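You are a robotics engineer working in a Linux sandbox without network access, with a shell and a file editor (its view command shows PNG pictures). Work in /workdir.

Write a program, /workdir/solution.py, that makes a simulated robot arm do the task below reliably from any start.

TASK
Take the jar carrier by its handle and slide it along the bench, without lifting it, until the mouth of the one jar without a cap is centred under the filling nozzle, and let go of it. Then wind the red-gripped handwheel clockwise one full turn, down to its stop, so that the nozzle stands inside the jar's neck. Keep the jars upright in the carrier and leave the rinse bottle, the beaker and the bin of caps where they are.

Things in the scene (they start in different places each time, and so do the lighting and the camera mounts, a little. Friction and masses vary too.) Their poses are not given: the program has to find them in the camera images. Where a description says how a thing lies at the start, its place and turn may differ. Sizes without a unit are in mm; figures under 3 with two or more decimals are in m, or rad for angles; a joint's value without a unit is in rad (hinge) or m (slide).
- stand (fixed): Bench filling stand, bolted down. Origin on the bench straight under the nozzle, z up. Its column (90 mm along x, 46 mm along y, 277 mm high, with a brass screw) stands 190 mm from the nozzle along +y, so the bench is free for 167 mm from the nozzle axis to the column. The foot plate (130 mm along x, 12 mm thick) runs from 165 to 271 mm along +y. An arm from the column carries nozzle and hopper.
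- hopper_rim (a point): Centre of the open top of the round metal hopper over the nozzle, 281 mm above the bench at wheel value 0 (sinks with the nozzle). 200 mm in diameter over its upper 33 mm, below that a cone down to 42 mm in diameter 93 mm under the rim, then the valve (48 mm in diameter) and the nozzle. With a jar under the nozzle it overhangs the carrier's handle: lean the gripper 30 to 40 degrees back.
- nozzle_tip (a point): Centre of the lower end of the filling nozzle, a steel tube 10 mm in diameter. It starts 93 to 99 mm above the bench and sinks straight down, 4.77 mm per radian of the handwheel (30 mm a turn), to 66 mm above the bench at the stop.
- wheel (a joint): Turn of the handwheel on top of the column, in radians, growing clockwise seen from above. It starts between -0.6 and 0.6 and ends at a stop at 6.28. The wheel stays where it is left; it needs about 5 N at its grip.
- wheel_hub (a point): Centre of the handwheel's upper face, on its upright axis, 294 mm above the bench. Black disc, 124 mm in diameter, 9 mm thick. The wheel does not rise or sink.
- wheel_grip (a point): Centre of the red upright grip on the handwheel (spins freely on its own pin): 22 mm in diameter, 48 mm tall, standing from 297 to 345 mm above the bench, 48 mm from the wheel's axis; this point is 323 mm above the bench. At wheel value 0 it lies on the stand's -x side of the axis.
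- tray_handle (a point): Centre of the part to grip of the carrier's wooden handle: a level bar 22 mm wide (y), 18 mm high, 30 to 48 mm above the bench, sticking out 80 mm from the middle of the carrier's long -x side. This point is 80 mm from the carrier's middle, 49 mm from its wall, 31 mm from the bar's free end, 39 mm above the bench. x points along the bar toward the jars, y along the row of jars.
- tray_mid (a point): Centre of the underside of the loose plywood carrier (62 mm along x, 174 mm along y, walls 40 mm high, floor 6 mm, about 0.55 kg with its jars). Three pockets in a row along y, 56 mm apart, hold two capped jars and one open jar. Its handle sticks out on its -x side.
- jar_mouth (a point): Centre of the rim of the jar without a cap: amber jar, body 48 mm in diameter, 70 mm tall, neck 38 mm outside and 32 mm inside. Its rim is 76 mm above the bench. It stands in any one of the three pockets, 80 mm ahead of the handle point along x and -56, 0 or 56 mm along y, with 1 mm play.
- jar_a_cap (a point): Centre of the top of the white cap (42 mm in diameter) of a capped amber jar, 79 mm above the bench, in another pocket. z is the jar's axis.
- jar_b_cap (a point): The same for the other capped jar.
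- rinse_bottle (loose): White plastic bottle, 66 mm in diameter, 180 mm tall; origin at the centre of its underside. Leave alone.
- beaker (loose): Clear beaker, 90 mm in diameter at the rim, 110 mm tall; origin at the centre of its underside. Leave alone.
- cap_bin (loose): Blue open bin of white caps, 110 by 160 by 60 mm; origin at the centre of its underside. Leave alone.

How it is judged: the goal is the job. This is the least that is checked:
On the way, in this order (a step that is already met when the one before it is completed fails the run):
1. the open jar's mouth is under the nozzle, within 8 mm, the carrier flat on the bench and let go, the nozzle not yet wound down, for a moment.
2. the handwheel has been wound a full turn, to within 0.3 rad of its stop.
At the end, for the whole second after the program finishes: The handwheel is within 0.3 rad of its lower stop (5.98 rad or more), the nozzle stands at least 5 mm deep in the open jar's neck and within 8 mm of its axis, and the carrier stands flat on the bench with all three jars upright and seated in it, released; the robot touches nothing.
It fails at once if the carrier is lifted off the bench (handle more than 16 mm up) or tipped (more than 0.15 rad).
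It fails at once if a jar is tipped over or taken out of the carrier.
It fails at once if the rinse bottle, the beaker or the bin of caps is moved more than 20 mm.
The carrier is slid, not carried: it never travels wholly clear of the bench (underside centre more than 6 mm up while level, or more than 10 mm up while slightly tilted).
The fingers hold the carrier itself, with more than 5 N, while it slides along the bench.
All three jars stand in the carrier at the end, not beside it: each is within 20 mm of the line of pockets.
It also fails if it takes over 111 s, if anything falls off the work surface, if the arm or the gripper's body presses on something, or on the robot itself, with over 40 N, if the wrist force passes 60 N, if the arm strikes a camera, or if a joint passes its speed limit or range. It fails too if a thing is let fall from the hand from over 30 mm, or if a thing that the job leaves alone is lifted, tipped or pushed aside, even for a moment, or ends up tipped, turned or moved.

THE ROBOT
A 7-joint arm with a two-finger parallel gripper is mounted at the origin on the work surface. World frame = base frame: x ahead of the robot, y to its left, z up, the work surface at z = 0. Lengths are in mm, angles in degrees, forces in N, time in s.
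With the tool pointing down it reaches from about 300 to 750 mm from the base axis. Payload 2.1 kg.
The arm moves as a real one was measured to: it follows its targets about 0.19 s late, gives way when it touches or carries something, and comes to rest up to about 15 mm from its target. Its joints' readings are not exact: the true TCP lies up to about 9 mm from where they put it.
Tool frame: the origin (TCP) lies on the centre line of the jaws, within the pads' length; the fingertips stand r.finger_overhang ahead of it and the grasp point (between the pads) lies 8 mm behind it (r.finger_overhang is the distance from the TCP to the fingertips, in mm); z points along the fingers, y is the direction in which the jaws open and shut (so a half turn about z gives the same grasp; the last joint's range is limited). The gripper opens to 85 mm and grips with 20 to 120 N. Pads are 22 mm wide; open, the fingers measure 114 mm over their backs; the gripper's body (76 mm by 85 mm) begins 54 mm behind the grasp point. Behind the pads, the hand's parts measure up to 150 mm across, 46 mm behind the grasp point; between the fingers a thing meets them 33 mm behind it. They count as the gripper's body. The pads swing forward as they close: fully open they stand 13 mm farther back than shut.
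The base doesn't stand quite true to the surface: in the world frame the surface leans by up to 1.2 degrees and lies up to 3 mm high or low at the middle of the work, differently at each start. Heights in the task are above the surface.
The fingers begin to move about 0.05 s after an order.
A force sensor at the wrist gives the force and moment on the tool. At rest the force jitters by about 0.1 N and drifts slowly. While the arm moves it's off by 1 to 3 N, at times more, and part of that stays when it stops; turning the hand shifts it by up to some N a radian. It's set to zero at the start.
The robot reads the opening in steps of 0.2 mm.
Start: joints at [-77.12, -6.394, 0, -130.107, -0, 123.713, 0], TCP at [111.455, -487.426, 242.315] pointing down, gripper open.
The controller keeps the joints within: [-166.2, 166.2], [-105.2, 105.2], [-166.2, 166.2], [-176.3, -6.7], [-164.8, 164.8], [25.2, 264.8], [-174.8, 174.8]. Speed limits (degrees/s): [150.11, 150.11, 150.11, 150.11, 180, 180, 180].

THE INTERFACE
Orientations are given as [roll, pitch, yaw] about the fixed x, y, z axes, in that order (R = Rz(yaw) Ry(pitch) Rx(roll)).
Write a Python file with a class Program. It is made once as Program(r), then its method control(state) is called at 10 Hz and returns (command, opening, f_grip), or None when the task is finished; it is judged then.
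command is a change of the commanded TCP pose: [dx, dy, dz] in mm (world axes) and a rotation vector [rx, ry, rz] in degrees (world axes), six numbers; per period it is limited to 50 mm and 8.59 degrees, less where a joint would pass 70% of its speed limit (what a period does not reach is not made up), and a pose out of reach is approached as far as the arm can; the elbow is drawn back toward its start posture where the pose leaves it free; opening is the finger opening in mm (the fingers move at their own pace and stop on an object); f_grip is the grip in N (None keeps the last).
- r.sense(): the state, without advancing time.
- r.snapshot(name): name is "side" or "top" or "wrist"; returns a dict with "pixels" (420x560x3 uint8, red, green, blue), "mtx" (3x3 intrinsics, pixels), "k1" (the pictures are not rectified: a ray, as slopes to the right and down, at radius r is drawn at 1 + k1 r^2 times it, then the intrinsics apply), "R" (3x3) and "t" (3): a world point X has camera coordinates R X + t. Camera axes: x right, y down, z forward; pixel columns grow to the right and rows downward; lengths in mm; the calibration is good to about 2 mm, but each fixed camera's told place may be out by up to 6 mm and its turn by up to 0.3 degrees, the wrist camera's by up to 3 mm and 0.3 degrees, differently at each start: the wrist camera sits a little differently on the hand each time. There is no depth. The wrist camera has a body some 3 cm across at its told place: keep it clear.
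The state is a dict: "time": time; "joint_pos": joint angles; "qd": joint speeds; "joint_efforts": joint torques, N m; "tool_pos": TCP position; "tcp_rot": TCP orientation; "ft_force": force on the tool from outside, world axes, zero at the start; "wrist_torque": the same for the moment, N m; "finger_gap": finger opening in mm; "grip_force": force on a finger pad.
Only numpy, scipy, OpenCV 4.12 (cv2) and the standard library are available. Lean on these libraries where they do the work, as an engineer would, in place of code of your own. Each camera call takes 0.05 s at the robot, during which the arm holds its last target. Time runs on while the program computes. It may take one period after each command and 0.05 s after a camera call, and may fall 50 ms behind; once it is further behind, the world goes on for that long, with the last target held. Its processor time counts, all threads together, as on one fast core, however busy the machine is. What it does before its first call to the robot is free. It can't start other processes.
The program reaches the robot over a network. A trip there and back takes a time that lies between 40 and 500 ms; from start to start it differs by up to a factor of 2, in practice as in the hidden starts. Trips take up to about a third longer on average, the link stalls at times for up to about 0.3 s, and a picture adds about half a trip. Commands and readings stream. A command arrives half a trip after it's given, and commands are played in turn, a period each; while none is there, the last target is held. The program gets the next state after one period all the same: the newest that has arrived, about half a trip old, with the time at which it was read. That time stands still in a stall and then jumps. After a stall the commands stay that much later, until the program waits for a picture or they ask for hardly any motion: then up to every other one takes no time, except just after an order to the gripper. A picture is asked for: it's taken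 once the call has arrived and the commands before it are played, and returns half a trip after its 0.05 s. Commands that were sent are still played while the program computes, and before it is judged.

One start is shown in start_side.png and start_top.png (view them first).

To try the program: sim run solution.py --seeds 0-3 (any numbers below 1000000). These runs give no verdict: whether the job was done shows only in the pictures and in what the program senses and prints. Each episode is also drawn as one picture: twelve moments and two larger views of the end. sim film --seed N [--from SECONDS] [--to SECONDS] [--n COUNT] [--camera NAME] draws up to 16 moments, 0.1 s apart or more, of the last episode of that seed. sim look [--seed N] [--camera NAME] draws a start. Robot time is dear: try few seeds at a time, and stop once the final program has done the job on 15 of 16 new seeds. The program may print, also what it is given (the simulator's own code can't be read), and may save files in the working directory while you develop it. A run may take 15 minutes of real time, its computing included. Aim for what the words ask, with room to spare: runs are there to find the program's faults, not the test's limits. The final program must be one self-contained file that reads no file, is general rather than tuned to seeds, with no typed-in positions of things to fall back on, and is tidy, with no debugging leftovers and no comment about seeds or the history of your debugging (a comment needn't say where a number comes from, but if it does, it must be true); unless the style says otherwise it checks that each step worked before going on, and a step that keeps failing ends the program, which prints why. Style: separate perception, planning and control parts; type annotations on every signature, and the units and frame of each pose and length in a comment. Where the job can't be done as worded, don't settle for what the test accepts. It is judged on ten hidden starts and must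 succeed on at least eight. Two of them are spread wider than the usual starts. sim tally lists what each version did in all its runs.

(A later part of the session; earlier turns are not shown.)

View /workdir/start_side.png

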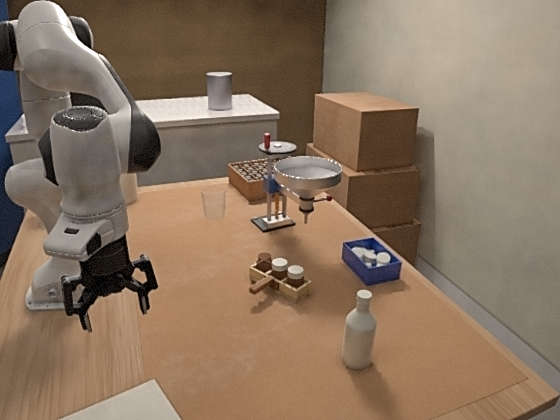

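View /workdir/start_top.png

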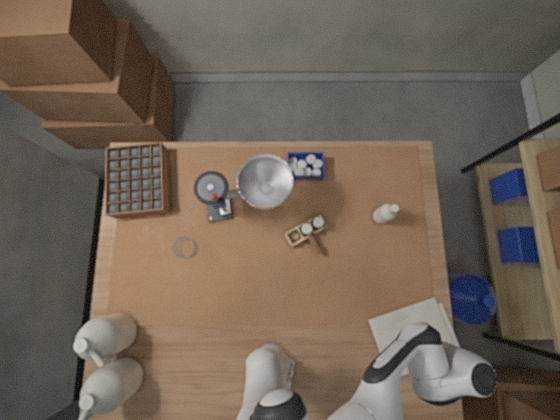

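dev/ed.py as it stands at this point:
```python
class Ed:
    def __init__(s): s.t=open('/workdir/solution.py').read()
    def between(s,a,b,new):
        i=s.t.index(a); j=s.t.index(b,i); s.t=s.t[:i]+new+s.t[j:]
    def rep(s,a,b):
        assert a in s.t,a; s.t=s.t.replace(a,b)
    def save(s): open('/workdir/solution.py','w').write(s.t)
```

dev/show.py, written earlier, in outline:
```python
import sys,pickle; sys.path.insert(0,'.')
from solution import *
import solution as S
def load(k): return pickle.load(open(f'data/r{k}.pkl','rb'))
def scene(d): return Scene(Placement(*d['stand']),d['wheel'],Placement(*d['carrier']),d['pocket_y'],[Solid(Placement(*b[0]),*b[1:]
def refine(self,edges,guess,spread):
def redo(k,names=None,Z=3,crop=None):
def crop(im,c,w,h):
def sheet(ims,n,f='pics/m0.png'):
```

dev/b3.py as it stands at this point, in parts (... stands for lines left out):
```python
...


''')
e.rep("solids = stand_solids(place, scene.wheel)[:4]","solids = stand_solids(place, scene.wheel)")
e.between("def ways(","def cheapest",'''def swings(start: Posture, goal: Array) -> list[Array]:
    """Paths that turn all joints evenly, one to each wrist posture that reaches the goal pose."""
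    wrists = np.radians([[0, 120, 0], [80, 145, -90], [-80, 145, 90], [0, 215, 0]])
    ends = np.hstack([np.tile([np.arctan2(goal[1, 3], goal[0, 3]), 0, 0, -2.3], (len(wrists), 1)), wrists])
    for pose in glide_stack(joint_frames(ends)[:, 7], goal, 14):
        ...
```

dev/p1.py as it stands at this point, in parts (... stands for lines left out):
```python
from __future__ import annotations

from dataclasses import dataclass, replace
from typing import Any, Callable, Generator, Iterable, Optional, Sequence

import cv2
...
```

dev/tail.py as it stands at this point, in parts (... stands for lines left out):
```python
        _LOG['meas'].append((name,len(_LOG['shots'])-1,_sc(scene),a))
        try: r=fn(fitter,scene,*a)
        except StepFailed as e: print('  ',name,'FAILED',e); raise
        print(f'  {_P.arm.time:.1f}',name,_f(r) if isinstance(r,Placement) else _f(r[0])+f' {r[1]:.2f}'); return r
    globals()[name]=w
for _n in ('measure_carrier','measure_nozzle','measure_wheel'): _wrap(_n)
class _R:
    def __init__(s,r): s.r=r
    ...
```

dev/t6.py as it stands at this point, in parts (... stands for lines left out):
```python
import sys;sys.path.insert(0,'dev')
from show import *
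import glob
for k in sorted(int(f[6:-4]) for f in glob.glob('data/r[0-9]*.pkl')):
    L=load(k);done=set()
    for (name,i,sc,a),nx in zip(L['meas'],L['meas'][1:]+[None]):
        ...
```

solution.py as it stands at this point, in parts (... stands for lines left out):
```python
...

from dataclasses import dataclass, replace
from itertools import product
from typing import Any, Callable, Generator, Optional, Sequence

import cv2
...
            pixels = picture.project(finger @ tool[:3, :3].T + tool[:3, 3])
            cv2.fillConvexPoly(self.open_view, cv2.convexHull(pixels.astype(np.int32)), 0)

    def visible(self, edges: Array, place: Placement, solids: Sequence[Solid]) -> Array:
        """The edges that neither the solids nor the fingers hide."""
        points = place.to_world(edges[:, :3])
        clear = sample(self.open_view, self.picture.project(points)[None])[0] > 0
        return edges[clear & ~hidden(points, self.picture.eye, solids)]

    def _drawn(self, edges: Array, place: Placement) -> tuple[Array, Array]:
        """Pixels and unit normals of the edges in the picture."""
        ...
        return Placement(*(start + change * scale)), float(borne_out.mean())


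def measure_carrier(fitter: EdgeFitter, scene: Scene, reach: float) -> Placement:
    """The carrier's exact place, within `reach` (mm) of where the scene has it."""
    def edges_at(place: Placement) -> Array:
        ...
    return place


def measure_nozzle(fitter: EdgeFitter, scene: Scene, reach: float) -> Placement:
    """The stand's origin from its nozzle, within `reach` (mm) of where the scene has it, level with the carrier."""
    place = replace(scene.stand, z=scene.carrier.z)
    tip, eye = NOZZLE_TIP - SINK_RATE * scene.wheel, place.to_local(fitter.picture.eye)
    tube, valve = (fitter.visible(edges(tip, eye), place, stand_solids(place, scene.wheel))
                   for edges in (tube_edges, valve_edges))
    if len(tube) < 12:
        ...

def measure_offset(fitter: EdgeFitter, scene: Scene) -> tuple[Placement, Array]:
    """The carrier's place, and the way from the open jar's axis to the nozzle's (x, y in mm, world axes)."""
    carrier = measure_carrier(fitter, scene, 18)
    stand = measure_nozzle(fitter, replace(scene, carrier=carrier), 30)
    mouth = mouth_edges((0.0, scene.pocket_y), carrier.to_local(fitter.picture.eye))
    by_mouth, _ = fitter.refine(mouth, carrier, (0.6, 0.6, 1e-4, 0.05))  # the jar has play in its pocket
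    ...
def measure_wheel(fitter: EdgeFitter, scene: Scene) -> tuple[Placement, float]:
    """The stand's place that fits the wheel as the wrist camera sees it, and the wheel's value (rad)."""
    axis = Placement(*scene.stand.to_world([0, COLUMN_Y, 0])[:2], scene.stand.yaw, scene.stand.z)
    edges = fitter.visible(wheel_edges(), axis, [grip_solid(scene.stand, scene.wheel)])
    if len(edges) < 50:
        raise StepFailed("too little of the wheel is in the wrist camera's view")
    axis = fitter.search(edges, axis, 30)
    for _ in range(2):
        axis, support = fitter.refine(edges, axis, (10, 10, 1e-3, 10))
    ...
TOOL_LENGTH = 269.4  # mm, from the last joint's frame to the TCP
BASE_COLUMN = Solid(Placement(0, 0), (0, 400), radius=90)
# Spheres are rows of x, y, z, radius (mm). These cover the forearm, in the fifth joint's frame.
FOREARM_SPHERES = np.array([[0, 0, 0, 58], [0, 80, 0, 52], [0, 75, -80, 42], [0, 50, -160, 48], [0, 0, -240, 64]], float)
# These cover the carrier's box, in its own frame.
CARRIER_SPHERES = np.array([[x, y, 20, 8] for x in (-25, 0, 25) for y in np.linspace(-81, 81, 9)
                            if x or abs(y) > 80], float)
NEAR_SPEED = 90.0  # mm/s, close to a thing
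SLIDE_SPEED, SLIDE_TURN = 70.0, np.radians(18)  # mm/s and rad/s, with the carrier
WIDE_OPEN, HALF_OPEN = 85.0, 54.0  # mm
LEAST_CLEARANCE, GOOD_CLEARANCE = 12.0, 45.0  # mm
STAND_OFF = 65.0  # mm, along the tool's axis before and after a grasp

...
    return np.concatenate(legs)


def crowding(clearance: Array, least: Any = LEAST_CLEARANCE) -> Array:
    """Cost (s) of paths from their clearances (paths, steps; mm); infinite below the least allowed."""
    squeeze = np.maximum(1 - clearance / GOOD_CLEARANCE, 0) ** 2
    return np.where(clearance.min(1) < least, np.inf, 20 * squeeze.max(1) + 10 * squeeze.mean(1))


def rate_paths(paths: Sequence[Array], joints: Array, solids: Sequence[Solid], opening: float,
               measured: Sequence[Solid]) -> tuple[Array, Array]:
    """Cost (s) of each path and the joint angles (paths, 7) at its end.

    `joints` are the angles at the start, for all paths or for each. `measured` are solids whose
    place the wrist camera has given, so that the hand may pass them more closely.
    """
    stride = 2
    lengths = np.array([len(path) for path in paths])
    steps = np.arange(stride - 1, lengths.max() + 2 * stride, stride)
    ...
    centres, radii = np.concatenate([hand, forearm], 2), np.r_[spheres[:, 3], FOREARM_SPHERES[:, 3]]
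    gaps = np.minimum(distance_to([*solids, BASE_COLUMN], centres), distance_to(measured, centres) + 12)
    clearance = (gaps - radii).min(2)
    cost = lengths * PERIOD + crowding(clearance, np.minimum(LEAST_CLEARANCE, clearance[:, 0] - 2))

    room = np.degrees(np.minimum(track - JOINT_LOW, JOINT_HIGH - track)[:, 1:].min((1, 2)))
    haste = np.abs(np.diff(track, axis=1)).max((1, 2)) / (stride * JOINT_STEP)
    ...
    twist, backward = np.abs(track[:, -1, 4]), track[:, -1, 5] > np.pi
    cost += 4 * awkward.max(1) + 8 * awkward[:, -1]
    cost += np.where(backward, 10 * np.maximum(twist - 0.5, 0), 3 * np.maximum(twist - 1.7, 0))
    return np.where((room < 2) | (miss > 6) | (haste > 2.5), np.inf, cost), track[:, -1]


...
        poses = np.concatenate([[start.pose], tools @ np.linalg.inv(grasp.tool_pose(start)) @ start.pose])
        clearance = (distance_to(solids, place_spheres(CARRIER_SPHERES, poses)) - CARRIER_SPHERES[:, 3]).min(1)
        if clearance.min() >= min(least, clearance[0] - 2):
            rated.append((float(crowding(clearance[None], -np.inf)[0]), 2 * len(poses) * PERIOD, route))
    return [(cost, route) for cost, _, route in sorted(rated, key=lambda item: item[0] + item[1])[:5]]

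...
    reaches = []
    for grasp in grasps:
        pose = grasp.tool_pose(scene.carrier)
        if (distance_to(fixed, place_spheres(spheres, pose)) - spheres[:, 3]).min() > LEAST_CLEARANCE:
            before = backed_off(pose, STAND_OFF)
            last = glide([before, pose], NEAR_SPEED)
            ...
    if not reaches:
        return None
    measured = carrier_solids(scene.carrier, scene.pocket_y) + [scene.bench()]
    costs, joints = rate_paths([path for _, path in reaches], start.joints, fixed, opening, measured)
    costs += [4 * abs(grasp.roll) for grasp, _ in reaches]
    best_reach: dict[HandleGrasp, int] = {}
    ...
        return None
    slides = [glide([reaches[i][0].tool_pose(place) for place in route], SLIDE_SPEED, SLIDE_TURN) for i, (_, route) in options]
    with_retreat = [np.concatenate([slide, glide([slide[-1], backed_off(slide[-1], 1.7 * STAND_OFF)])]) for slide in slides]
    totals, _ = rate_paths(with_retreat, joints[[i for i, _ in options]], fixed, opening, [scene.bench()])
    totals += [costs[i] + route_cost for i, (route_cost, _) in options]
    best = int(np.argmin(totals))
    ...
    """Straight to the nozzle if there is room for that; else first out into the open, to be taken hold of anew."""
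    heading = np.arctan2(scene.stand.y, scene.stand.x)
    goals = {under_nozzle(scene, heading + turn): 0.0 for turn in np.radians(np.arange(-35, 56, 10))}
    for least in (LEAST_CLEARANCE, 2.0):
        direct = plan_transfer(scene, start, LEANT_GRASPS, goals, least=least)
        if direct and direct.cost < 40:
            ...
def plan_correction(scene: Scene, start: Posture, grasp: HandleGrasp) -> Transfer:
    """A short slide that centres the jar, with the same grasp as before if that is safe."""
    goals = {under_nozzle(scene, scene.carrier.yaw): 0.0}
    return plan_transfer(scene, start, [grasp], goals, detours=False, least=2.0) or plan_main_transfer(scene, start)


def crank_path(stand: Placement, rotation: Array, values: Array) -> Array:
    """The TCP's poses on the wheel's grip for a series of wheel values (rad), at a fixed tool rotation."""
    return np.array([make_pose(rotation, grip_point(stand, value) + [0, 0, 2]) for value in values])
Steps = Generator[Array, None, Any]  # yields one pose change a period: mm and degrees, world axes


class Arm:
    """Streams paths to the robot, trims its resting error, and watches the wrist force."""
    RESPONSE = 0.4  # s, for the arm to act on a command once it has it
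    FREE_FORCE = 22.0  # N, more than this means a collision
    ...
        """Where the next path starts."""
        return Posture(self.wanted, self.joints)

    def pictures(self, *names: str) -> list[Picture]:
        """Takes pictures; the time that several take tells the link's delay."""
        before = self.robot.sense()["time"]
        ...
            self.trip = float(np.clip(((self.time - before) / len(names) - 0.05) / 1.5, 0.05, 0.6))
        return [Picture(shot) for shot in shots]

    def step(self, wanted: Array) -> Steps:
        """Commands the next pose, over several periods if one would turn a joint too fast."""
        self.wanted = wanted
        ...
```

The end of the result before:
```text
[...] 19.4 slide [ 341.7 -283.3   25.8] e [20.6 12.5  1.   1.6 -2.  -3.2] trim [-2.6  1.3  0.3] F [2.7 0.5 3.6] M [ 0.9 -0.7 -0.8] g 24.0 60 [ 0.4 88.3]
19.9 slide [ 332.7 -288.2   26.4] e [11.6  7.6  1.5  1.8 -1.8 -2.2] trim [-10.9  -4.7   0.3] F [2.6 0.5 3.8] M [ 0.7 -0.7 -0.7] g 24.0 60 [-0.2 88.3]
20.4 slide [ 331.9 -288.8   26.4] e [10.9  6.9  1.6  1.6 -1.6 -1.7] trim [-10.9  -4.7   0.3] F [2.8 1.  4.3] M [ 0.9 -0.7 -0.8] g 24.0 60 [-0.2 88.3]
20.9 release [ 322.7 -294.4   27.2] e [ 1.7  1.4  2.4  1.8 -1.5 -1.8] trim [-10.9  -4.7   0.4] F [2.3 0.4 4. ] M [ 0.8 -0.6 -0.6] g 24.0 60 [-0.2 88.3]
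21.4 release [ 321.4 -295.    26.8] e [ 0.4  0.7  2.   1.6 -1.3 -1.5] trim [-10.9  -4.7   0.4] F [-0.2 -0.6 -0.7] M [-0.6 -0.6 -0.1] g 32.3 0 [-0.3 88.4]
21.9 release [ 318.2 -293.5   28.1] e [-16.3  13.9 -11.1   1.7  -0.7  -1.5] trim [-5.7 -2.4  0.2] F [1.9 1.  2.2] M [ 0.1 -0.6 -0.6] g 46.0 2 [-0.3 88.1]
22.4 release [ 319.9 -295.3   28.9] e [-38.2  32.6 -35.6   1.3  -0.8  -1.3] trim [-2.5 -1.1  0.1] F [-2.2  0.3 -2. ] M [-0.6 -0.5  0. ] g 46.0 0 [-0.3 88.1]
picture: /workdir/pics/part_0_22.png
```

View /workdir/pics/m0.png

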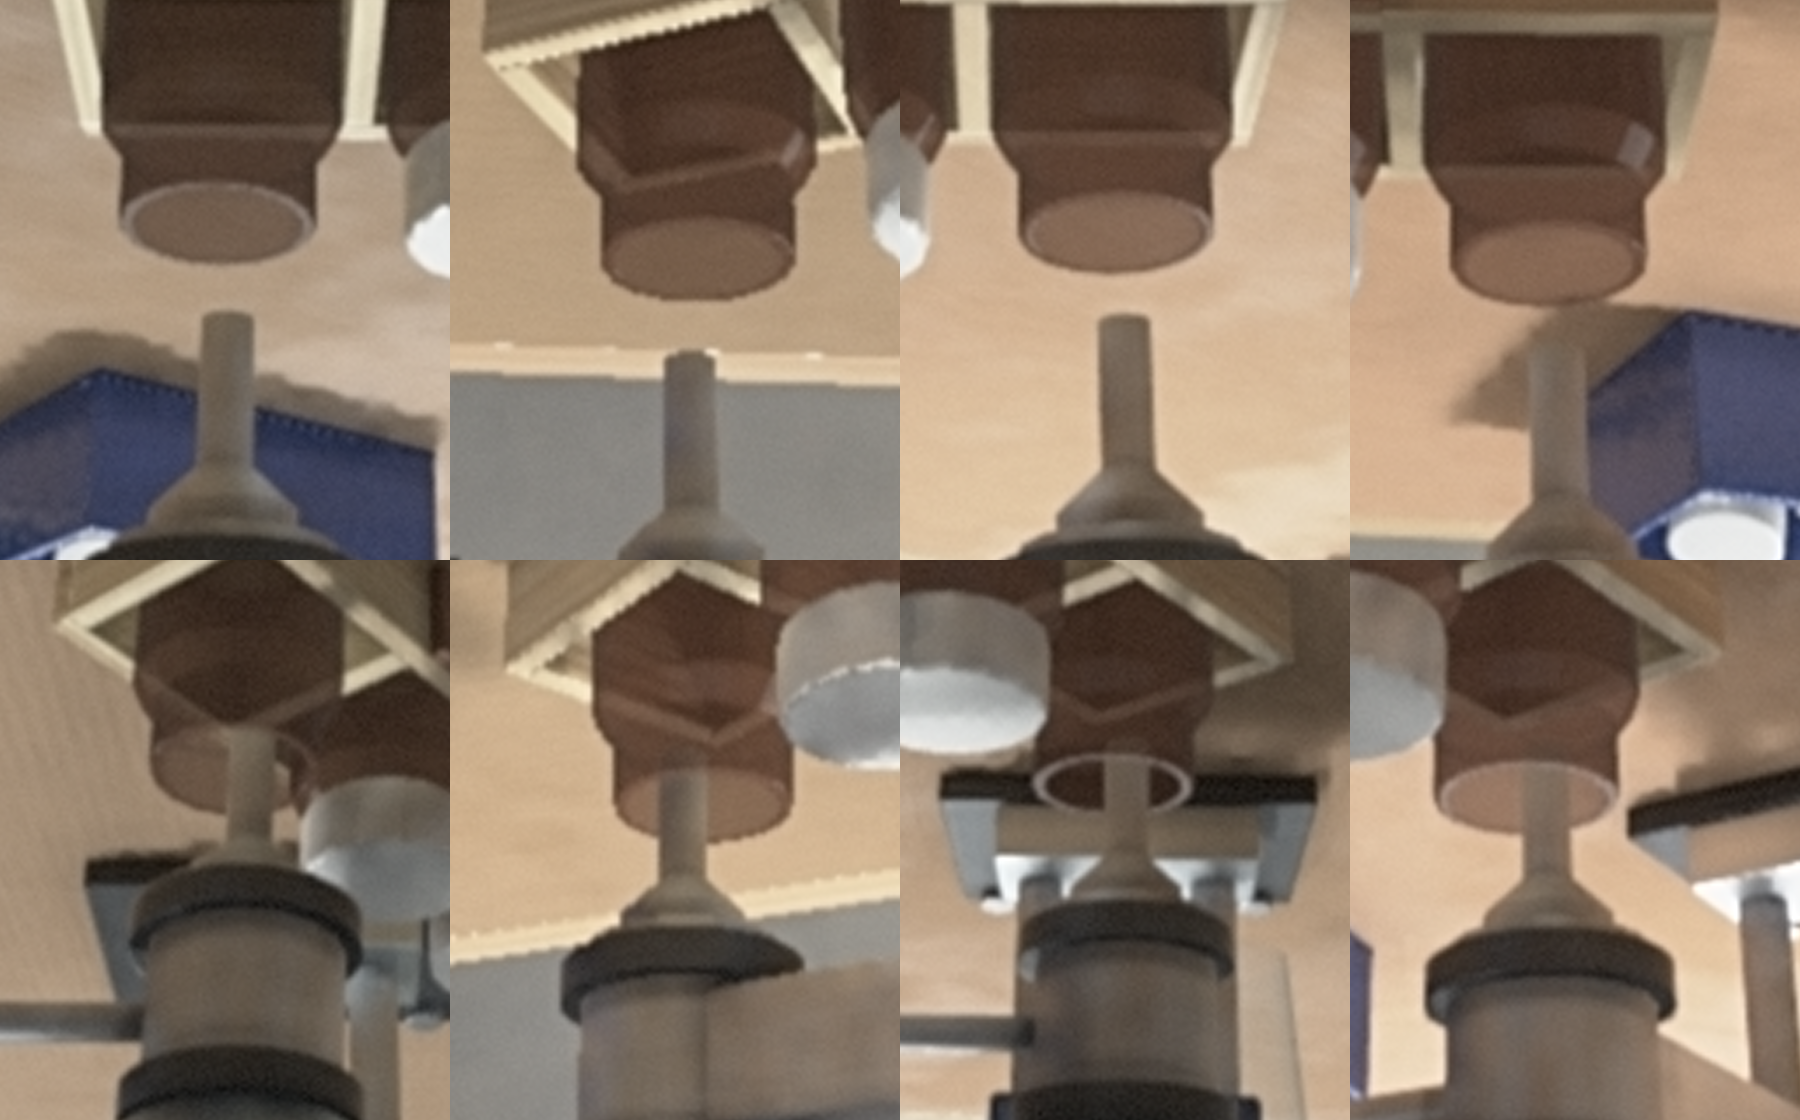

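View /workdir/pics/part_0_22.png

```bash
cd /workdir; cat > dev/b7.py <<'EE'
from ed import Ed
e=Ed()
e.rep('''    tip, eye = NOZZLE_TIP - SINK_RATE * scene.wheel, place.to_local(fitter.picture.eye)
''','''    tip = NOZZLE_TIP - SINK_RATE * scene.wheel + 1.0  # with 1 mm added, views from two sides agree
    eye = place.to_local(fitter.picture.eye)
''')
e.save()
EE
(cd dev; python3 b7.py); python3 dev/t6.py | grep predicted | grep -B1 'predicted -\?[0-9]'; sed -n '/^# The job/,$p' solution.py
```

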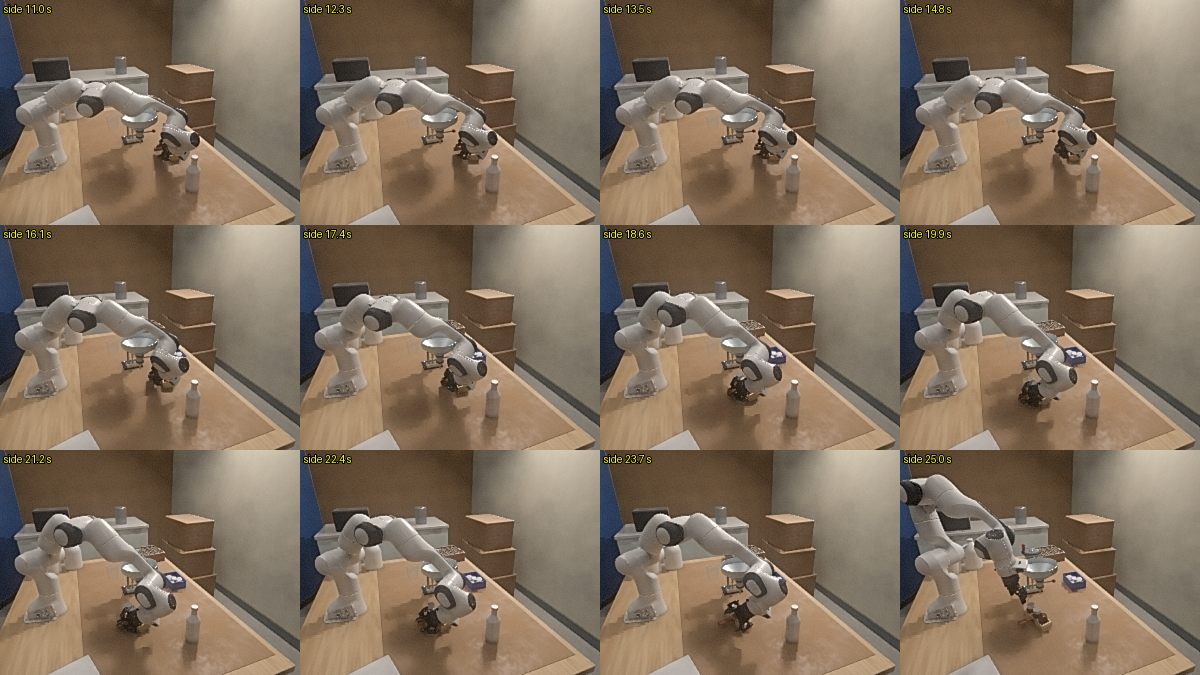

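```text
9 5 z -0.7 az 4 [-3.6  1.1] across view 1.4 <- predicted 
9 8 z -8.6 az 51 [-3.2  1.5] across view 3.4 <- predicted 3.5
--
22 6 z -6.4 az -3 [-0.8  2.5] across view 2.4 <- predicted 
22 9 z -10.6 az 50 [-2.6  2.1] across view 3.4 <- predicted 2.2
--
24 7 z -10.0 az 4 [-5.1  0.7] across view 1.0 <- predicted 
24 10 z -13.4 az 52 [-0.3  6.4] across view 4.1 <- predicted 4.4
--
29 5 z -1.3 az -24 [-4.1  0.8] across view -1.0 <- predicted 
29 8 z -2.9 az -53 [-8.2  4.5] across view -3.8 <- predicted -2.8
--
48 6 z -10.7 az 4 [-1.9  1. ] across view 1.1 <- predicted 
48 9 z -13.8 az 52 [-0.1  4.7] across view 3.0 <- predicted 2.1
--
50 6 z -0.8 az 5 [-3.9 -0.4] across view -0.1 <- predicted 
50 9 z -8.1 az 51 [-4.1 -0.2] across view 3.0 <- predicted 2.8
# The job
# ======================================================================================
class Program:
    """Surveys the bench, centres the open jar under the nozzle, and winds the nozzle down."""
    CENTRED, CENTRED_ENOUGH = 2.5, 5.0  # mm between jar and nozzle: aimed for, and accepted when time is short
    LAST_CORRECTION = 66.0  # s, the latest start of a correction that leaves time for the wheel
    BENCH_PRESS = 4.0  # N, keeps the carrier down while it slides
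    CRANK_SPEED = 1.1  # rad/s
    STOP_FORCE = 14.0  # N, along the grip's circle

    def __init__(self, r: Any) -> None:
        self.arm = Arm(r)
        self.scene: Scene
        self.camera: Array  # pose of the wrist camera in the tool frame
        self.steps = self.run()

    def control(self, state: dict) -> Optional[tuple[Array, float, float]]:
        self.arm.state = state
        command = next(self.steps, None)
        return None if command is None else (command, self.arm.opening, self.arm.squeeze)

    def run(self) -> Steps:
        try:
            self.survey()
            yield from self.centre_jar()
            yield from self.wind_wheel()
        except StepFailed as failure:
            print(f"Stopped at {self.arm.time:.1f} s: {failure}.")
            yield from self.stand_down()

    def survey(self) -> None:
        top, side, wrist = self.arm.pictures("top", "side", "wrist")
        self.camera = np.linalg.inv(self.arm.pose) @ make_pose(wrist.rotation.T, wrist.eye)
        self.scene = survey_scene(top, side)

    def look(self, plan: Callable[[Scene, Posture, Array], Array], measure: Callable[[EdgeFitter], Any]) -> Steps:
        """Aims the wrist camera and returns what is measured, trying again from a little aside if that fails."""
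        path = plan(self.scene, self.arm.posture(), self.camera)
        self.arm.opening = WIDE_OPEN
        for last_try in (False, False, True):
            yield from self.arm.travel(path)
            yield from self.arm.rest()
            picture, = self.arm.pictures("wrist")
            tool = make_pose(picture.rotation.T, picture.eye) @ np.linalg.inv(self.camera)
            try:
                return measure(EdgeFitter(picture, tool))
            except StepFailed:
                if last_try:
                    raise
            path = glide([self.arm.wanted, self.arm.wanted @ make_pose(np.eye(3), [0, 15, -10])])

    def centre_jar(self) -> Steps:
        """Slides the carrier and checks the result, until the open jar stands under the nozzle."""
        arm, scene = self.arm, self.scene
        grasp = None  # of the last transfer, if that went to the nozzle
        for _ in range(6):
            if grasp is None:
                scene.carrier = yield from self.look(plan_carrier_look, lambda fitter: measure_carrier(fitter, scene, 30))
                scene.stand = replace(scene.stand, z=scene.carrier.z)
                transfer = plan_main_transfer(scene, arm.posture())
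            else:
                transfer = plan_correction(scene, arm.posture(), grasp)
            held = yield from self.move_carrier(transfer, 4.0 if grasp is None else 1.5)
            at_nozzle = held and np.linalg.norm(replace(scene, carrier=transfer.goal).to_nozzle()) < 1
            grasp = transfer.grasp if at_nozzle else None
            if at_nozzle:
                yield from self.look(plan_nozzle_look, self.compare_jar_and_nozzle)
                offset = float(np.linalg.norm(scene.to_nozzle()))
                print(f"{arm.time:.1f} s: the open jar stands {offset:.1f} mm from the nozzle's axis.")
                if offset < (self.CENTRED if arm.time < self.LAST_CORRECTION - 12 else self.CENTRED_ENOUGH):
                    return
            if arm.time > self.LAST_CORRECTION + 10:
                break
        raise StepFailed("the open jar could not be centred under the nozzle")

    def compare_jar_and_nozzle(self, fitter: EdgeFitter) -> None:
        """Updates the scene from one picture of both.

        The hand knows better than the camera where it left the carrier, so the nozzle is placed
        relative to that: the errors of camera and joint readings then drop out of a correction.
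        """
        scene = self.scene
        seen, offset = measure_offset(fitter, scene)
        if np.linalg.norm((seen.origin - scene.carrier.origin)[:2]) > 14:
            scene.carrier = seen
        scene.stand = replace(scene.stand.shifted(offset - scene.to_nozzle()), z=scene.carrier.z)

    def move_carrier(self, transfer: Transfer, tolerance: float) -> Steps:
        """Takes the handle, slides the carrier, lets go and backs off; returns whether it got hold of the handle."""
        arm, scene, grasp = self.arm, self.scene, transfer.grasp
        arm.opening = grasp.opening
        yield from arm.travel(transfer.reach)
        miss = yield from arm.settle(2.0, np.radians(1.2), 2)
        arm.zero_force()
        held = miss < 8 and (yield from arm.grip(60.0))
        if held:
            along, _, height = scene.carrier.to_local(arm.pose[:3, 3])
            yield from self.slide(transfer, replace(grasp, along=along, height=height), tolerance)
        yield from arm.let_go(grasp.opening)
        yield from arm.travel(glide([arm.wanted, backed_off(arm.wanted, STAND_OFF)], NEAR_SPEED))
        return held

    def slide(self, transfer: Transfer, grasp: HandleGrasp, tolerance: float) -> Steps:
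        """Slides the held carrier to within a tolerance (mm) of its goal, feeling for the bench on the way."""
        arm, scene = self.arm, self.scene
        arm.force_limit = 32.0

        def press_on_bench() -> None:
            arm.trim[2] += np.clip(0.07 * (arm.force[2] - self.BENCH_PRESS), -0.8, 0.8)

        for pose in transfer.slide:
            press_on_bench()
            yield from arm.step(pose)
        jar, earlier = [0, scene.pocket_y, 0], np.full(2, np.inf)
        for left in range(5, -1, -1):
            yield from arm.rest(press_on_bench)
            scene.carrier = grasp.carrier_in(arm.pose)
            error = (transfer.goal.to_world(jar) - scene.carrier.to_world(jar))[:2]
            size = float(np.linalg.norm(error))
            if not left or size < tolerance:
                break
            stuck = np.linalg.norm(error - earlier) < 0.3 * size  # friction has not given way yet
            arm.trim[:2] += error * (1 + 1.5 / size if stuck else 0.7)
            earlier = error
        if arm.state["finger_gap"] < BAR_WIDTH - 6:
            raise StepFailed("the handle slipped out of the fingers")

    def wind_wheel(self) -> Steps:
        """Cranks the wheel to its stop and checks that it got there."""
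        arm, scene = self.arm, self.scene
        for _ in range(2):
            scene.stand, scene.wheel = yield from self.look(plan_wheel_look, lambda fitter: measure_wheel(fitter, scene))
            reach = plan_crank_reach(scene, arm.posture())
            arm.opening = HALF_OPEN + 12
            yield from arm.travel(reach)
            miss = yield from arm.settle(3.5, np.radians(3), 1)
            arm.zero_force()
            held = miss < 10 and (yield from arm.grip(40.0))
            if held:
                yield from self.crank()
            yield from arm.let_go(HALF_OPEN)
            yield from arm.travel(glide([arm.wanted, raised(arm.wanted, STAND_OFF)], NEAR_SPEED))
            if held:
                _, scene.wheel = yield from self.look(plan_wheel_look, lambda fitter: measure_wheel(fitter, scene))
                print(f"{arm.time:.1f} s: the wheel stands at {scene.wheel:.2f} rad.")
                if scene.wheel > WHEEL_STOP - 0.2:
                    return
        raise StepFailed("the wheel could not be wound down to its stop")

    def crank(self) -> Steps:
        """Leads the held grip round its circle until the wheel's stop holds it back, then eases off."""
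        arm, scene = self.arm, self.scene
        arm.force_limit = 42.0
        rotation, lead, speed = arm.wanted[:3, :3], scene.wheel, 0.0
        while lead < WHEEL_STOP + 0.8:
            speed = min(speed + 0.2, self.CRANK_SPEED, max(1.3 * (WHEEL_STOP + 0.2 - lead), 0.3))
            lead += speed * PERIOD
            arm.trim[2] += np.clip(0.05 * arm.force[2], -0.5, 0.5)
            yield from arm.step(crank_path(scene.stand, rotation, [lead])[0])
            scene.wheel = wheel_value_at(scene.stand, arm.pose[:3, 3], scene.wheel)
            forward = rot_z(scene.stand.yaw) @ [np.sin(scene.wheel), np.cos(scene.wheel), 0]
            resistance = -arm.force @ forward
            if resistance > (self.STOP_FORCE if scene.wheel > WHEEL_STOP - 0.3 else 2 * self.STOP_FORCE):
                break
        if scene.wheel < WHEEL_STOP - 0.5:
            raise StepFailed(f"the wheel jams at {scene.wheel:.1f} rad")
        yield from arm.travel(crank_path(scene.stand, rotation, np.linspace(lead, scene.wheel + 0.1, 5)))

    def stand_down(self) -> Steps:
        """After a failure: stops pushing, lets go and backs away a little."""
        arm = self.arm
        arm.force_limit, arm.trim = np.inf, np.zeros(6)
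        yield from arm.travel(glide([arm.commanded, arm.pose]))
        arm.opening = max(arm.opening, HALF_OPEN)
        yield from arm.rest()
        yield from arm.travel(glide([arm.wanted, backed_off(arm.wanted, 30)], NEAR_SPEED))
```

```bash
cd /workdir; cat > dev/b8.py <<'EE'
from ed import Ed
e=Ed()
e.between("def measure_carrier","def measure_nozzle",'''def fit_carrier(fitter: EdgeFitter, scene: Scene, reach: float) -> tuple[Placement, float]:
    """The carrier's exact place, within `reach` (mm) of where the scene has it, and the share of its edges seen."""
    def edges_at(place: Placement) -> Array:
        solids = scene.fixed_solids() + carrier_solids(place, scene.pocket_y) + [handle_solid(place)]
        return fitter.visible(carrier_edges(scene.pocket_y, place.to_local(fitter.picture.eye)), place, solids, 80)

    place = fitter.search(edges_at(scene.carrier), scene.carrier, reach, np.radians(np.arange(-12, 13, 2)))
    place, _ = fitter.refine(edges_at(place), place, (10, 10, 0.1, 8))
    return fitter.refine(edges_at(place), place, (10, 10, 0.1, 8))


def measure_carrier(fitter: EdgeFitter, scene: Scene) -> tuple[Placement, float]:
    """The carrier's exact place and the open jar's pocket (y in mm, carrier frame)."""
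    for reach in (28, 76):  # mm; the wider search allows for a survey that was out by a pocket
        fits = [(*fit_carrier(fitter, replace(scene, pocket_y=y), reach), y) for y in POCKETS_Y]
        place, support, pocket_y = max(fits, key=lambda fit: fit[1])
        if support > 0.62:
            return place, pocket_y
    raise StepFailed(f"the wrist picture shows only {support:.0%} of the carrier's edges")


''')
e.rep('''    def visible(self, edges: Array, place: Placement, solids: Sequence[Solid]) -> Array:
        """The edges that neither the solids nor the fingers hide."""''','''    def visible(self, edges: Array, place: Placement, solids: Sequence[Solid], needed: int) -> Array:
        """The edges that neither the solids nor the fingers hide; at least the needed number."""''')
e.rep('''        return edges[clear & ~hidden(points, self.picture.eye, solids)]
''','''        clear &= ~hidden(points, self.picture.eye, solids)
        if clear.sum() < needed:
            raise StepFailed("too little of what it looks for is in the wrist camera's view")
        return edges[clear]
''')
e.between("    tube, valve = (fitter","    both = ",'''    solids = stand_solids(place, scene.wheel)
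    tube = fitter.visible(tube_edges(tip, eye), place, solids, 12)
    valve = fitter.visible(valve_edges(tip, eye), place, solids, 0)
''')
e.between("    edges = fitter.visible(wheel_edges()","    axis = fitter.search",'''    edges = fitter.visible(wheel_edges(), axis, [grip_solid(scene.stand, scene.wheel)], 50)
''')
e.rep('''    carrier = measure_carrier(fitter, scene, 18)
''','''    carrier, support = fit_carrier(fitter, scene, 20)
    if support < 0.55:
        raise StepFailed(f"the wrist picture shows only {support:.0%} of the carrier's edges")
''')
e.rep("axis = fitter.search(edges, axis, 30)","axis = fitter.search(edges, axis, 36)")
e.rep("FOREARM_SPHERES = np.array([[0, 0, 0, 58], [0, 80, 0, 52], [0, 75, -80, 42], [0, 50, -160, 48], [0, 0, -240, 64]], float)","FOREARM_SPHERES = np.array([[0, 0, 0, 58], [0, 80, 0, 52], [0, 75, -80, 42], [0, 50, -160, 48],\n                            [0, 0, -240, 64], [0, 0, -330, 68]], float)")
# least clearance applies to the hand as well
e.rep('''               measured: Sequence[Solid]) -> tuple[Array, Array]:''','''               measured: Sequence[Solid], least: float = LEAST_CLEARANCE) -> tuple[Array, Array]:''')
e.rep("so that the hand may pass them more closely.\n","so that the hand may pass them more closely.\n    A path costs infinitely much if the arm cannot follow it or comes nearer than `least` (mm) to anything.\n")
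e.rep("    cost = lengths * PERIOD + crowding(clearance, np.minimum(LEAST_CLEARANCE, clearance[:, 0] - 2))\n","    cost = lengths * PERIOD + crowding(clearance)\n    too_near = clearance.min(1) < np.minimum(least, clearance[:, 0] - 2)\n")
e.rep("np.where((room < 2) |","np.where(too_near | (room < 2) |")
e.between("def crowding","def rate_paths",'''def crowding(clearance: Array) -> Array:
    """Cost (s) of passing close to things, from the clearance (mm) at each step of a path (the last axis)."""
    squeeze = np.maximum(1 - clearance / GOOD_CLEARANCE, 0) ** 2
    return 20 * squeeze.max(-1) + 10 * squeeze.mean(-1)


''')
e.rep("float(crowding(clearance[None], -np.inf)[0])","float(crowding(clearance))")
e.rep("spheres[:, 3]).min() > LEAST_CLEARANCE:","spheres[:, 3]).min() > least:")
e.rep("fixed, opening, measured)","fixed, opening, measured, least)")
e.rep("fixed, opening, [scene.bench()])","fixed, opening, [scene.bench()], least)")
e.rep("LEAST_CLEARANCE, GOOD_CLEARANCE = 12.0, 45.0  # mm","GOOD_CLEARANCE, LEAST_CLEARANCE = 45.0, 12.0  # mm\nLAST_RESORT_CLEARANCE = 4.0  # mm, when nothing keeps the least")
e.rep("(LEAST_CLEARANCE, 2.0)","(LEAST_CLEARANCE, LAST_RESORT_CLEARANCE)")
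e.rep("    return plan_transfer(scene, start, [grasp], goals, detours=False, least=2.0) or plan_main_transfer(scene, start)","    transfer = plan_transfer(scene, start, [grasp], goals, detours=False, least=LAST_RESORT_CLEARANCE)\n    return transfer or plan_main_transfer(scene, start)")
e.between("    def pictures(self","    def step(self",'''    def picture(self, name: str) -> Picture:
        shot = self.robot.snapshot(name)
        self.state = self.robot.sense()
        return Picture(shot)

    def timed_pictures(self, *names: str) -> list[Picture]:
        """Takes pictures, and learns the link's delay from the time they take."""
        before = self.time
        pictures = [self.picture(name) for name in names]
        self.trip = float(np.clip(((self.time - before) / len(names) - 0.05) / 1.5, 0.05, 0.65))
        return pictures

''')
e.between("class Program:","    def __init__(self, r: Any)",'''class Program:
    """Surveys the bench, centres the open jar under the nozzle, and winds the nozzle down."""
    # How far (mm) the jar may stand from the nozzle's axis, until a time (s): the wheel needs the rest.
    CENTRED_UNTIL = ((3.0, 46.0), (4.5, 64.0), (6.5, 82.0))
    LAST_TRANSFER = 64.0  # s
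    LAST_LOOK = 102.0  # s
    BENCH_PRESS = 4.0  # N, keeps the carrier down while it slides
    CRANK_SPEED = 1.1  # rad/s
    STOP_FORCE = 14.0  # N, along the grip's circle

''')
e.rep('self.arm.pictures("top", "side", "wrist")','self.arm.timed_pictures("top", "side", "wrist")')
e.rep('''    def survey(self) -> None:
''','''    def survey(self) -> None:
        """Finds the things roughly, and notes how the wrist camera sits on the hand."""
''')
e.rep('picture, = self.arm.pictures("wrist")','picture = self.arm.picture("wrist")')
e.between("    def look(self","    def compare_jar",'''    def look(self, plan: Callable[[Scene, Posture, Array], Array],
             measure: Callable[[EdgeFitter, Scene], Any]) -> Steps:
        """Aims the wrist camera and returns what is measured, trying again from a little aside if that fails."""
        arm = self.arm
        path = plan(self.scene, arm.posture(), self.camera)
        arm.opening = WIDE_OPEN
        for last_try in (False, False, True):
            yield from arm.travel(path)
            yield from arm.rest()
            picture = arm.picture("wrist")
            tool = make_pose(picture.rotation.T, picture.eye) @ np.linalg.inv(self.camera)
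            try:
                return measure(EdgeFitter(picture, tool), self.scene)
            except StepFailed:
                if last_try:
                    raise
            path = glide([arm.wanted, arm.wanted @ make_pose(np.eye(3), [0, 8, -8])])

    def centre_jar(self) -> Steps:
        """Slides the carrier and checks the result, until the open jar stands under the nozzle."""
        arm, scene = self.arm, self.scene
        grasp = None  # of the last transfer, if that went to the nozzle
        while arm.time < self.LAST_TRANSFER:
            if grasp is None:
                scene.carrier, scene.pocket_y = yield from self.look(plan_carrier_look, measure_carrier)
                scene.stand = replace(scene.stand, z=scene.carrier.z)
                transfer = plan_main_transfer(scene, arm.posture())
            else:
                transfer = plan_correction(scene, arm.posture(), grasp)
            held = yield from self.move_carrier(transfer, 4.0 if grasp is None else 1.5)
            at_nozzle = held and np.linalg.norm(replace(scene, carrier=transfer.goal).to_nozzle()) < 1
            grasp = transfer.grasp if at_nozzle else None
            if at_nozzle:
                offset = yield from self.check_centring()
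                print(f"{arm.time:.1f} s: the open jar stands {offset:.1f} mm from the nozzle's axis.")
                if offset < next((allowed for allowed, until in self.CENTRED_UNTIL if arm.time < until), 0.0):
                    return
        raise StepFailed("the open jar could not be centred under the nozzle in time")

''')
e.between("    def compare_jar","    def move_carrier",'''    def check_centring(self) -> Steps:
        """Returns the distance (mm) between the jar's axis and the nozzle's, from one picture of both.

        The hand knows better than the camera where it left the carrier, so the scene's nozzle is placed
        relative to that: the errors of camera and joint readings then drop out of a correction.
        """
        scene = self.scene
        seen, offset = yield from self.look(plan_nozzle_look, measure_offset)
        if np.linalg.norm((seen.origin - scene.carrier.origin)[:2]) > 14:
            scene.carrier = seen
        scene.stand = replace(scene.stand.shifted(offset - scene.to_nozzle()), z=scene.carrier.z)
        return float(np.linalg.norm(offset))

''')
e.rep('''        for pose in transfer.slide:
            press_on_bench()
''','''        for done, pose in enumerate(transfer.slide):
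            press_on_bench()
            arm.trim[:2] += 0.05 * off_track(transfer.slide[:done + 1], arm.pose)
''')
e.rep('''class Arm:
''','''def off_track(path: Array, pose: Array) -> Array:
    """The way (x, y in mm, world axes) from a pose to a path, leaving out how far it lags along the path."""
    if len(path) < 3:
        return np.zeros(2)
    errors = pose_error(path, pose)[:, [0, 1, 5]] * [1, 1, 100]  # a turn counts as the shift it gives at 100 mm
    nearest = int(np.argmin(np.linalg.norm(errors, axis=1)))
    along = np.gradient(errors, axis=0)[nearest]
    return (errors[nearest] - along * (along @ errors[nearest]) / (along @ along + 1e-9))[:2]


class Arm:
''')
e.rep("lambda fitter: measure_wheel(fitter, scene))","measure_wheel)")
e.rep('''            if held:
                _, scene.wheel = yield from self.look(plan_wheel_look, measure_wheel)
''','''            if held:
                if arm.time < self.LAST_LOOK:  # later than that, the value that the hand felt has to do
                    _, scene.wheel = yield from self.look(plan_wheel_look, measure_wheel)
''')
e.between("        rotation, lead, speed = arm","    def stand_down",'''        rotation, lead, speed = arm.wanted[:3, :3], scene.wheel, 0.0

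        def track_wheel() -> None:
            scene.wheel = wheel_value_at(scene.stand, arm.pose[:3, 3], scene.wheel)

        while lead < WHEEL_STOP + 0.8:
            speed = min(speed + 0.2, self.CRANK_SPEED, max(1.3 * (WHEEL_STOP + 0.2 - lead), 0.3))
            lead += speed * PERIOD
            arm.trim[2] += np.clip(0.05 * arm.force[2], -0.5, 0.5)
            yield from arm.step(crank_path(scene.stand, rotation, [lead])[0])
            track_wheel()
            resistance = -arm.force @ rot_z(scene.stand.yaw) @ [np.sin(scene.wheel), np.cos(scene.wheel), 0]
            if resistance > (self.STOP_FORCE if scene.wheel > WHEEL_STOP - 0.2 else 2 * self.STOP_FORCE):
                break
        else:
            yield from arm.rest(track_wheel)
        if scene.wheel < WHEEL_STOP - 0.5:
            raise StepFailed(f"the wheel jams at {scene.wheel:.1f} rad")
        yield from arm.travel(crank_path(scene.stand, rotation, np.linspace(lead, scene.wheel + 0.1, 5)))

''')
e.rep("def crank_path(stand: Placement, rotation: Array, values: Array)","def crank_path(stand: Placement, rotation: Array, values: Iterable[float])")
e.rep("Generator, Optional","Generator, Iterable, Optional")
e.save()
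EE
(cd dev; python3 b8.py)
python3 - <<'E'
s=open('dev/tail.py').read()
s=s.replace("for _n in ('measure_carrier','measure_nozzle','measure_wheel')","for _n in ('measure_carrier','measure_offset','measure_wheel')")
s=s.replace("_f(r[0])+f' {r[1]:.2f}')","_f(r[0])+' '+str(np.round(r[1] if np.isscalar(r[1]) else r[1]@rot_z(r[0].yaw)[:2,:2],2)))")
a=s.index("        def m(f):");
s=s[:a]+'''        sc.wheel=6.28
        yield from s.look(plan,measure_offset)
    def check_centring(s):
        r=yield from super().check_centring(); s.noz=s.scene.stand; return r
VERIFY=True
'''
open('dev/tail.py','w').write(s)
E
cat > dev/t7.py <<'E'
import sys,time;sys.path.insert(0,'dev')
from show import *
import glob
for k in sorted(int(f[6:-4]) for f in glob.glob('data/r[0-9]*.pkl')):
    L=load(k);name,i,sc,a=L['meas'][0];s=scene(sc)
    p=Picture(L['shots'][i][1]);f=EdgeFitter(p,make_pose(p.rotation.T,p.eye)@np.linalg.inv(L['cam']))
    t=time.time();r=[round(fit_carrier(f,replace(s,pocket_y=y),28)[1],2) for y in POCKETS_Y];t=time.time()-t
    g=measure_carrier(f,s)[0]
    s2=replace(s,carrier=s.carrier.shifted((rot_z(s.carrier.yaw)@[0,56,0])));r2=[round(fit_carrier(f,replace(s2,pocket_y=y),28)[1],2) for y in POCKETS_Y];t2=time.time();h=measure_carrier(f,s2)
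    print(k,s.pocket_y,r,f'{t:.2f}s','shifted',r2,(h[0].origin-g.origin).round(1),h[1],round(time.time()-t2,1))
E
export OMP_NUM_THREADS=1 OPENBLAS_NUM_THREADS=1; python3 dev/t7.py; python3 dev/t2.py | grep -E "FAIL|REPL|roll[34-]";  python3 dev/t4.py 300
```

```text
0 -56.0 [0.92, 0.77, 0.74] 0.79s shifted [0.36, 0.39, 0.57] [ 0. -0. -0.] -56.0 5.3
9 56.0 [0.7, 0.66, 0.87] 0.62s shifted [0.24, 0.45, 0.4] [ 0. -0. -0.] 56.0 5.9
22 -56.0 [0.88, 0.64, 0.73] 0.73s shifted [0.47, 0.51, 0.59] [-0. -0.  0.] -56.0 5.5
24 56.0 [0.72, 0.7, 0.95] 0.73s shifted [0.37, 0.52, 0.48] [ 0.  0. -0.] 56.0 6.1
29 -56.0 [0.75, 0.68, 0.6] 0.70s shifted [0.41, 0.4, 0.54] [0. 0. 0.] -56.0 5.1
48 56.0 [0.62, 0.57, 0.72] 0.72s shifted [0.28, 0.4, 0.36] [-0. -0.  0.] 56.0 5.8
50 56.0 [0.72, 0.71, 0.88] 0.68s shifted [0.29, 0.36, 0.41] [ 0. -0. -0.] 56.0 5.4
16 FAIL no safe way to take the carrier by its handle and slide it under the nozzle
22 lean-20 roll48 yaw23 4.5s c49 q56[23. 93.][-1. 88.] q4 -96 | lean46 roll0 yaw38 2.3s c9 q56[ 79. 133.][ 84. 136.] q4 -153 | V2 d312 el28 | wheel 5.7s [  -1.  -20.    6. -132.    2.  111.   -1.] T=31 cpu=2.1
41 lean5 roll0 yaw19 3.3s c41 q56[  7. 162.][  2. 159.] q4 -138 | lean35 roll0 yaw-1 1.9s c32 q56[-27. 208.][ 12. 202.] q4 -137 | V2 d312 el28 | REPLANNED | wheel 3.8s [  19.    5.    8. -110.  -24.  129.   60.] T=27 cpu=3.8
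74 st(680,-17,13) c(562,-231,-36) 56.0 rel[ -59. -242.] bin(711,-174,11) FAIL plan_main_transfer
139 st(565,-1,-8) c(662,-351,19) 0.0 rel[-113. -362.] bin(828,-130,-23) FAIL plan_main_transfer
142 st(470,-130,12) c(615,-125,-20) -56.0 rel[47. 53.] bin(801,-12,11) FAIL plan_carrier_look
215 st(521,-149,-2) c(575,-113,-12) 56.0 rel[-42.  47.] bin(769,31,-3) FAIL plan_carrier_look
217 st(671,39,15) c(504,-126,12) 56.0 rel[-287. -125.] bin(680,-134,5) FAIL plan_main_transfer
218 st(502,41,-5) c(536,-152,-23) -56.0 rel[  21. -164.] bin(687,-209,-4) lean40 roll0 yaw40 3.8s c33 q56[-22. 231.][-61. 249.] q4 -159 | V2 d383 el42 | REPLANNED | wheel 7.0s [  19.   -6.    5. -117.    1.  111.   19.] T=28 cpu=2.1
fail 5 staged 32 staged2 0 rolled 9
```

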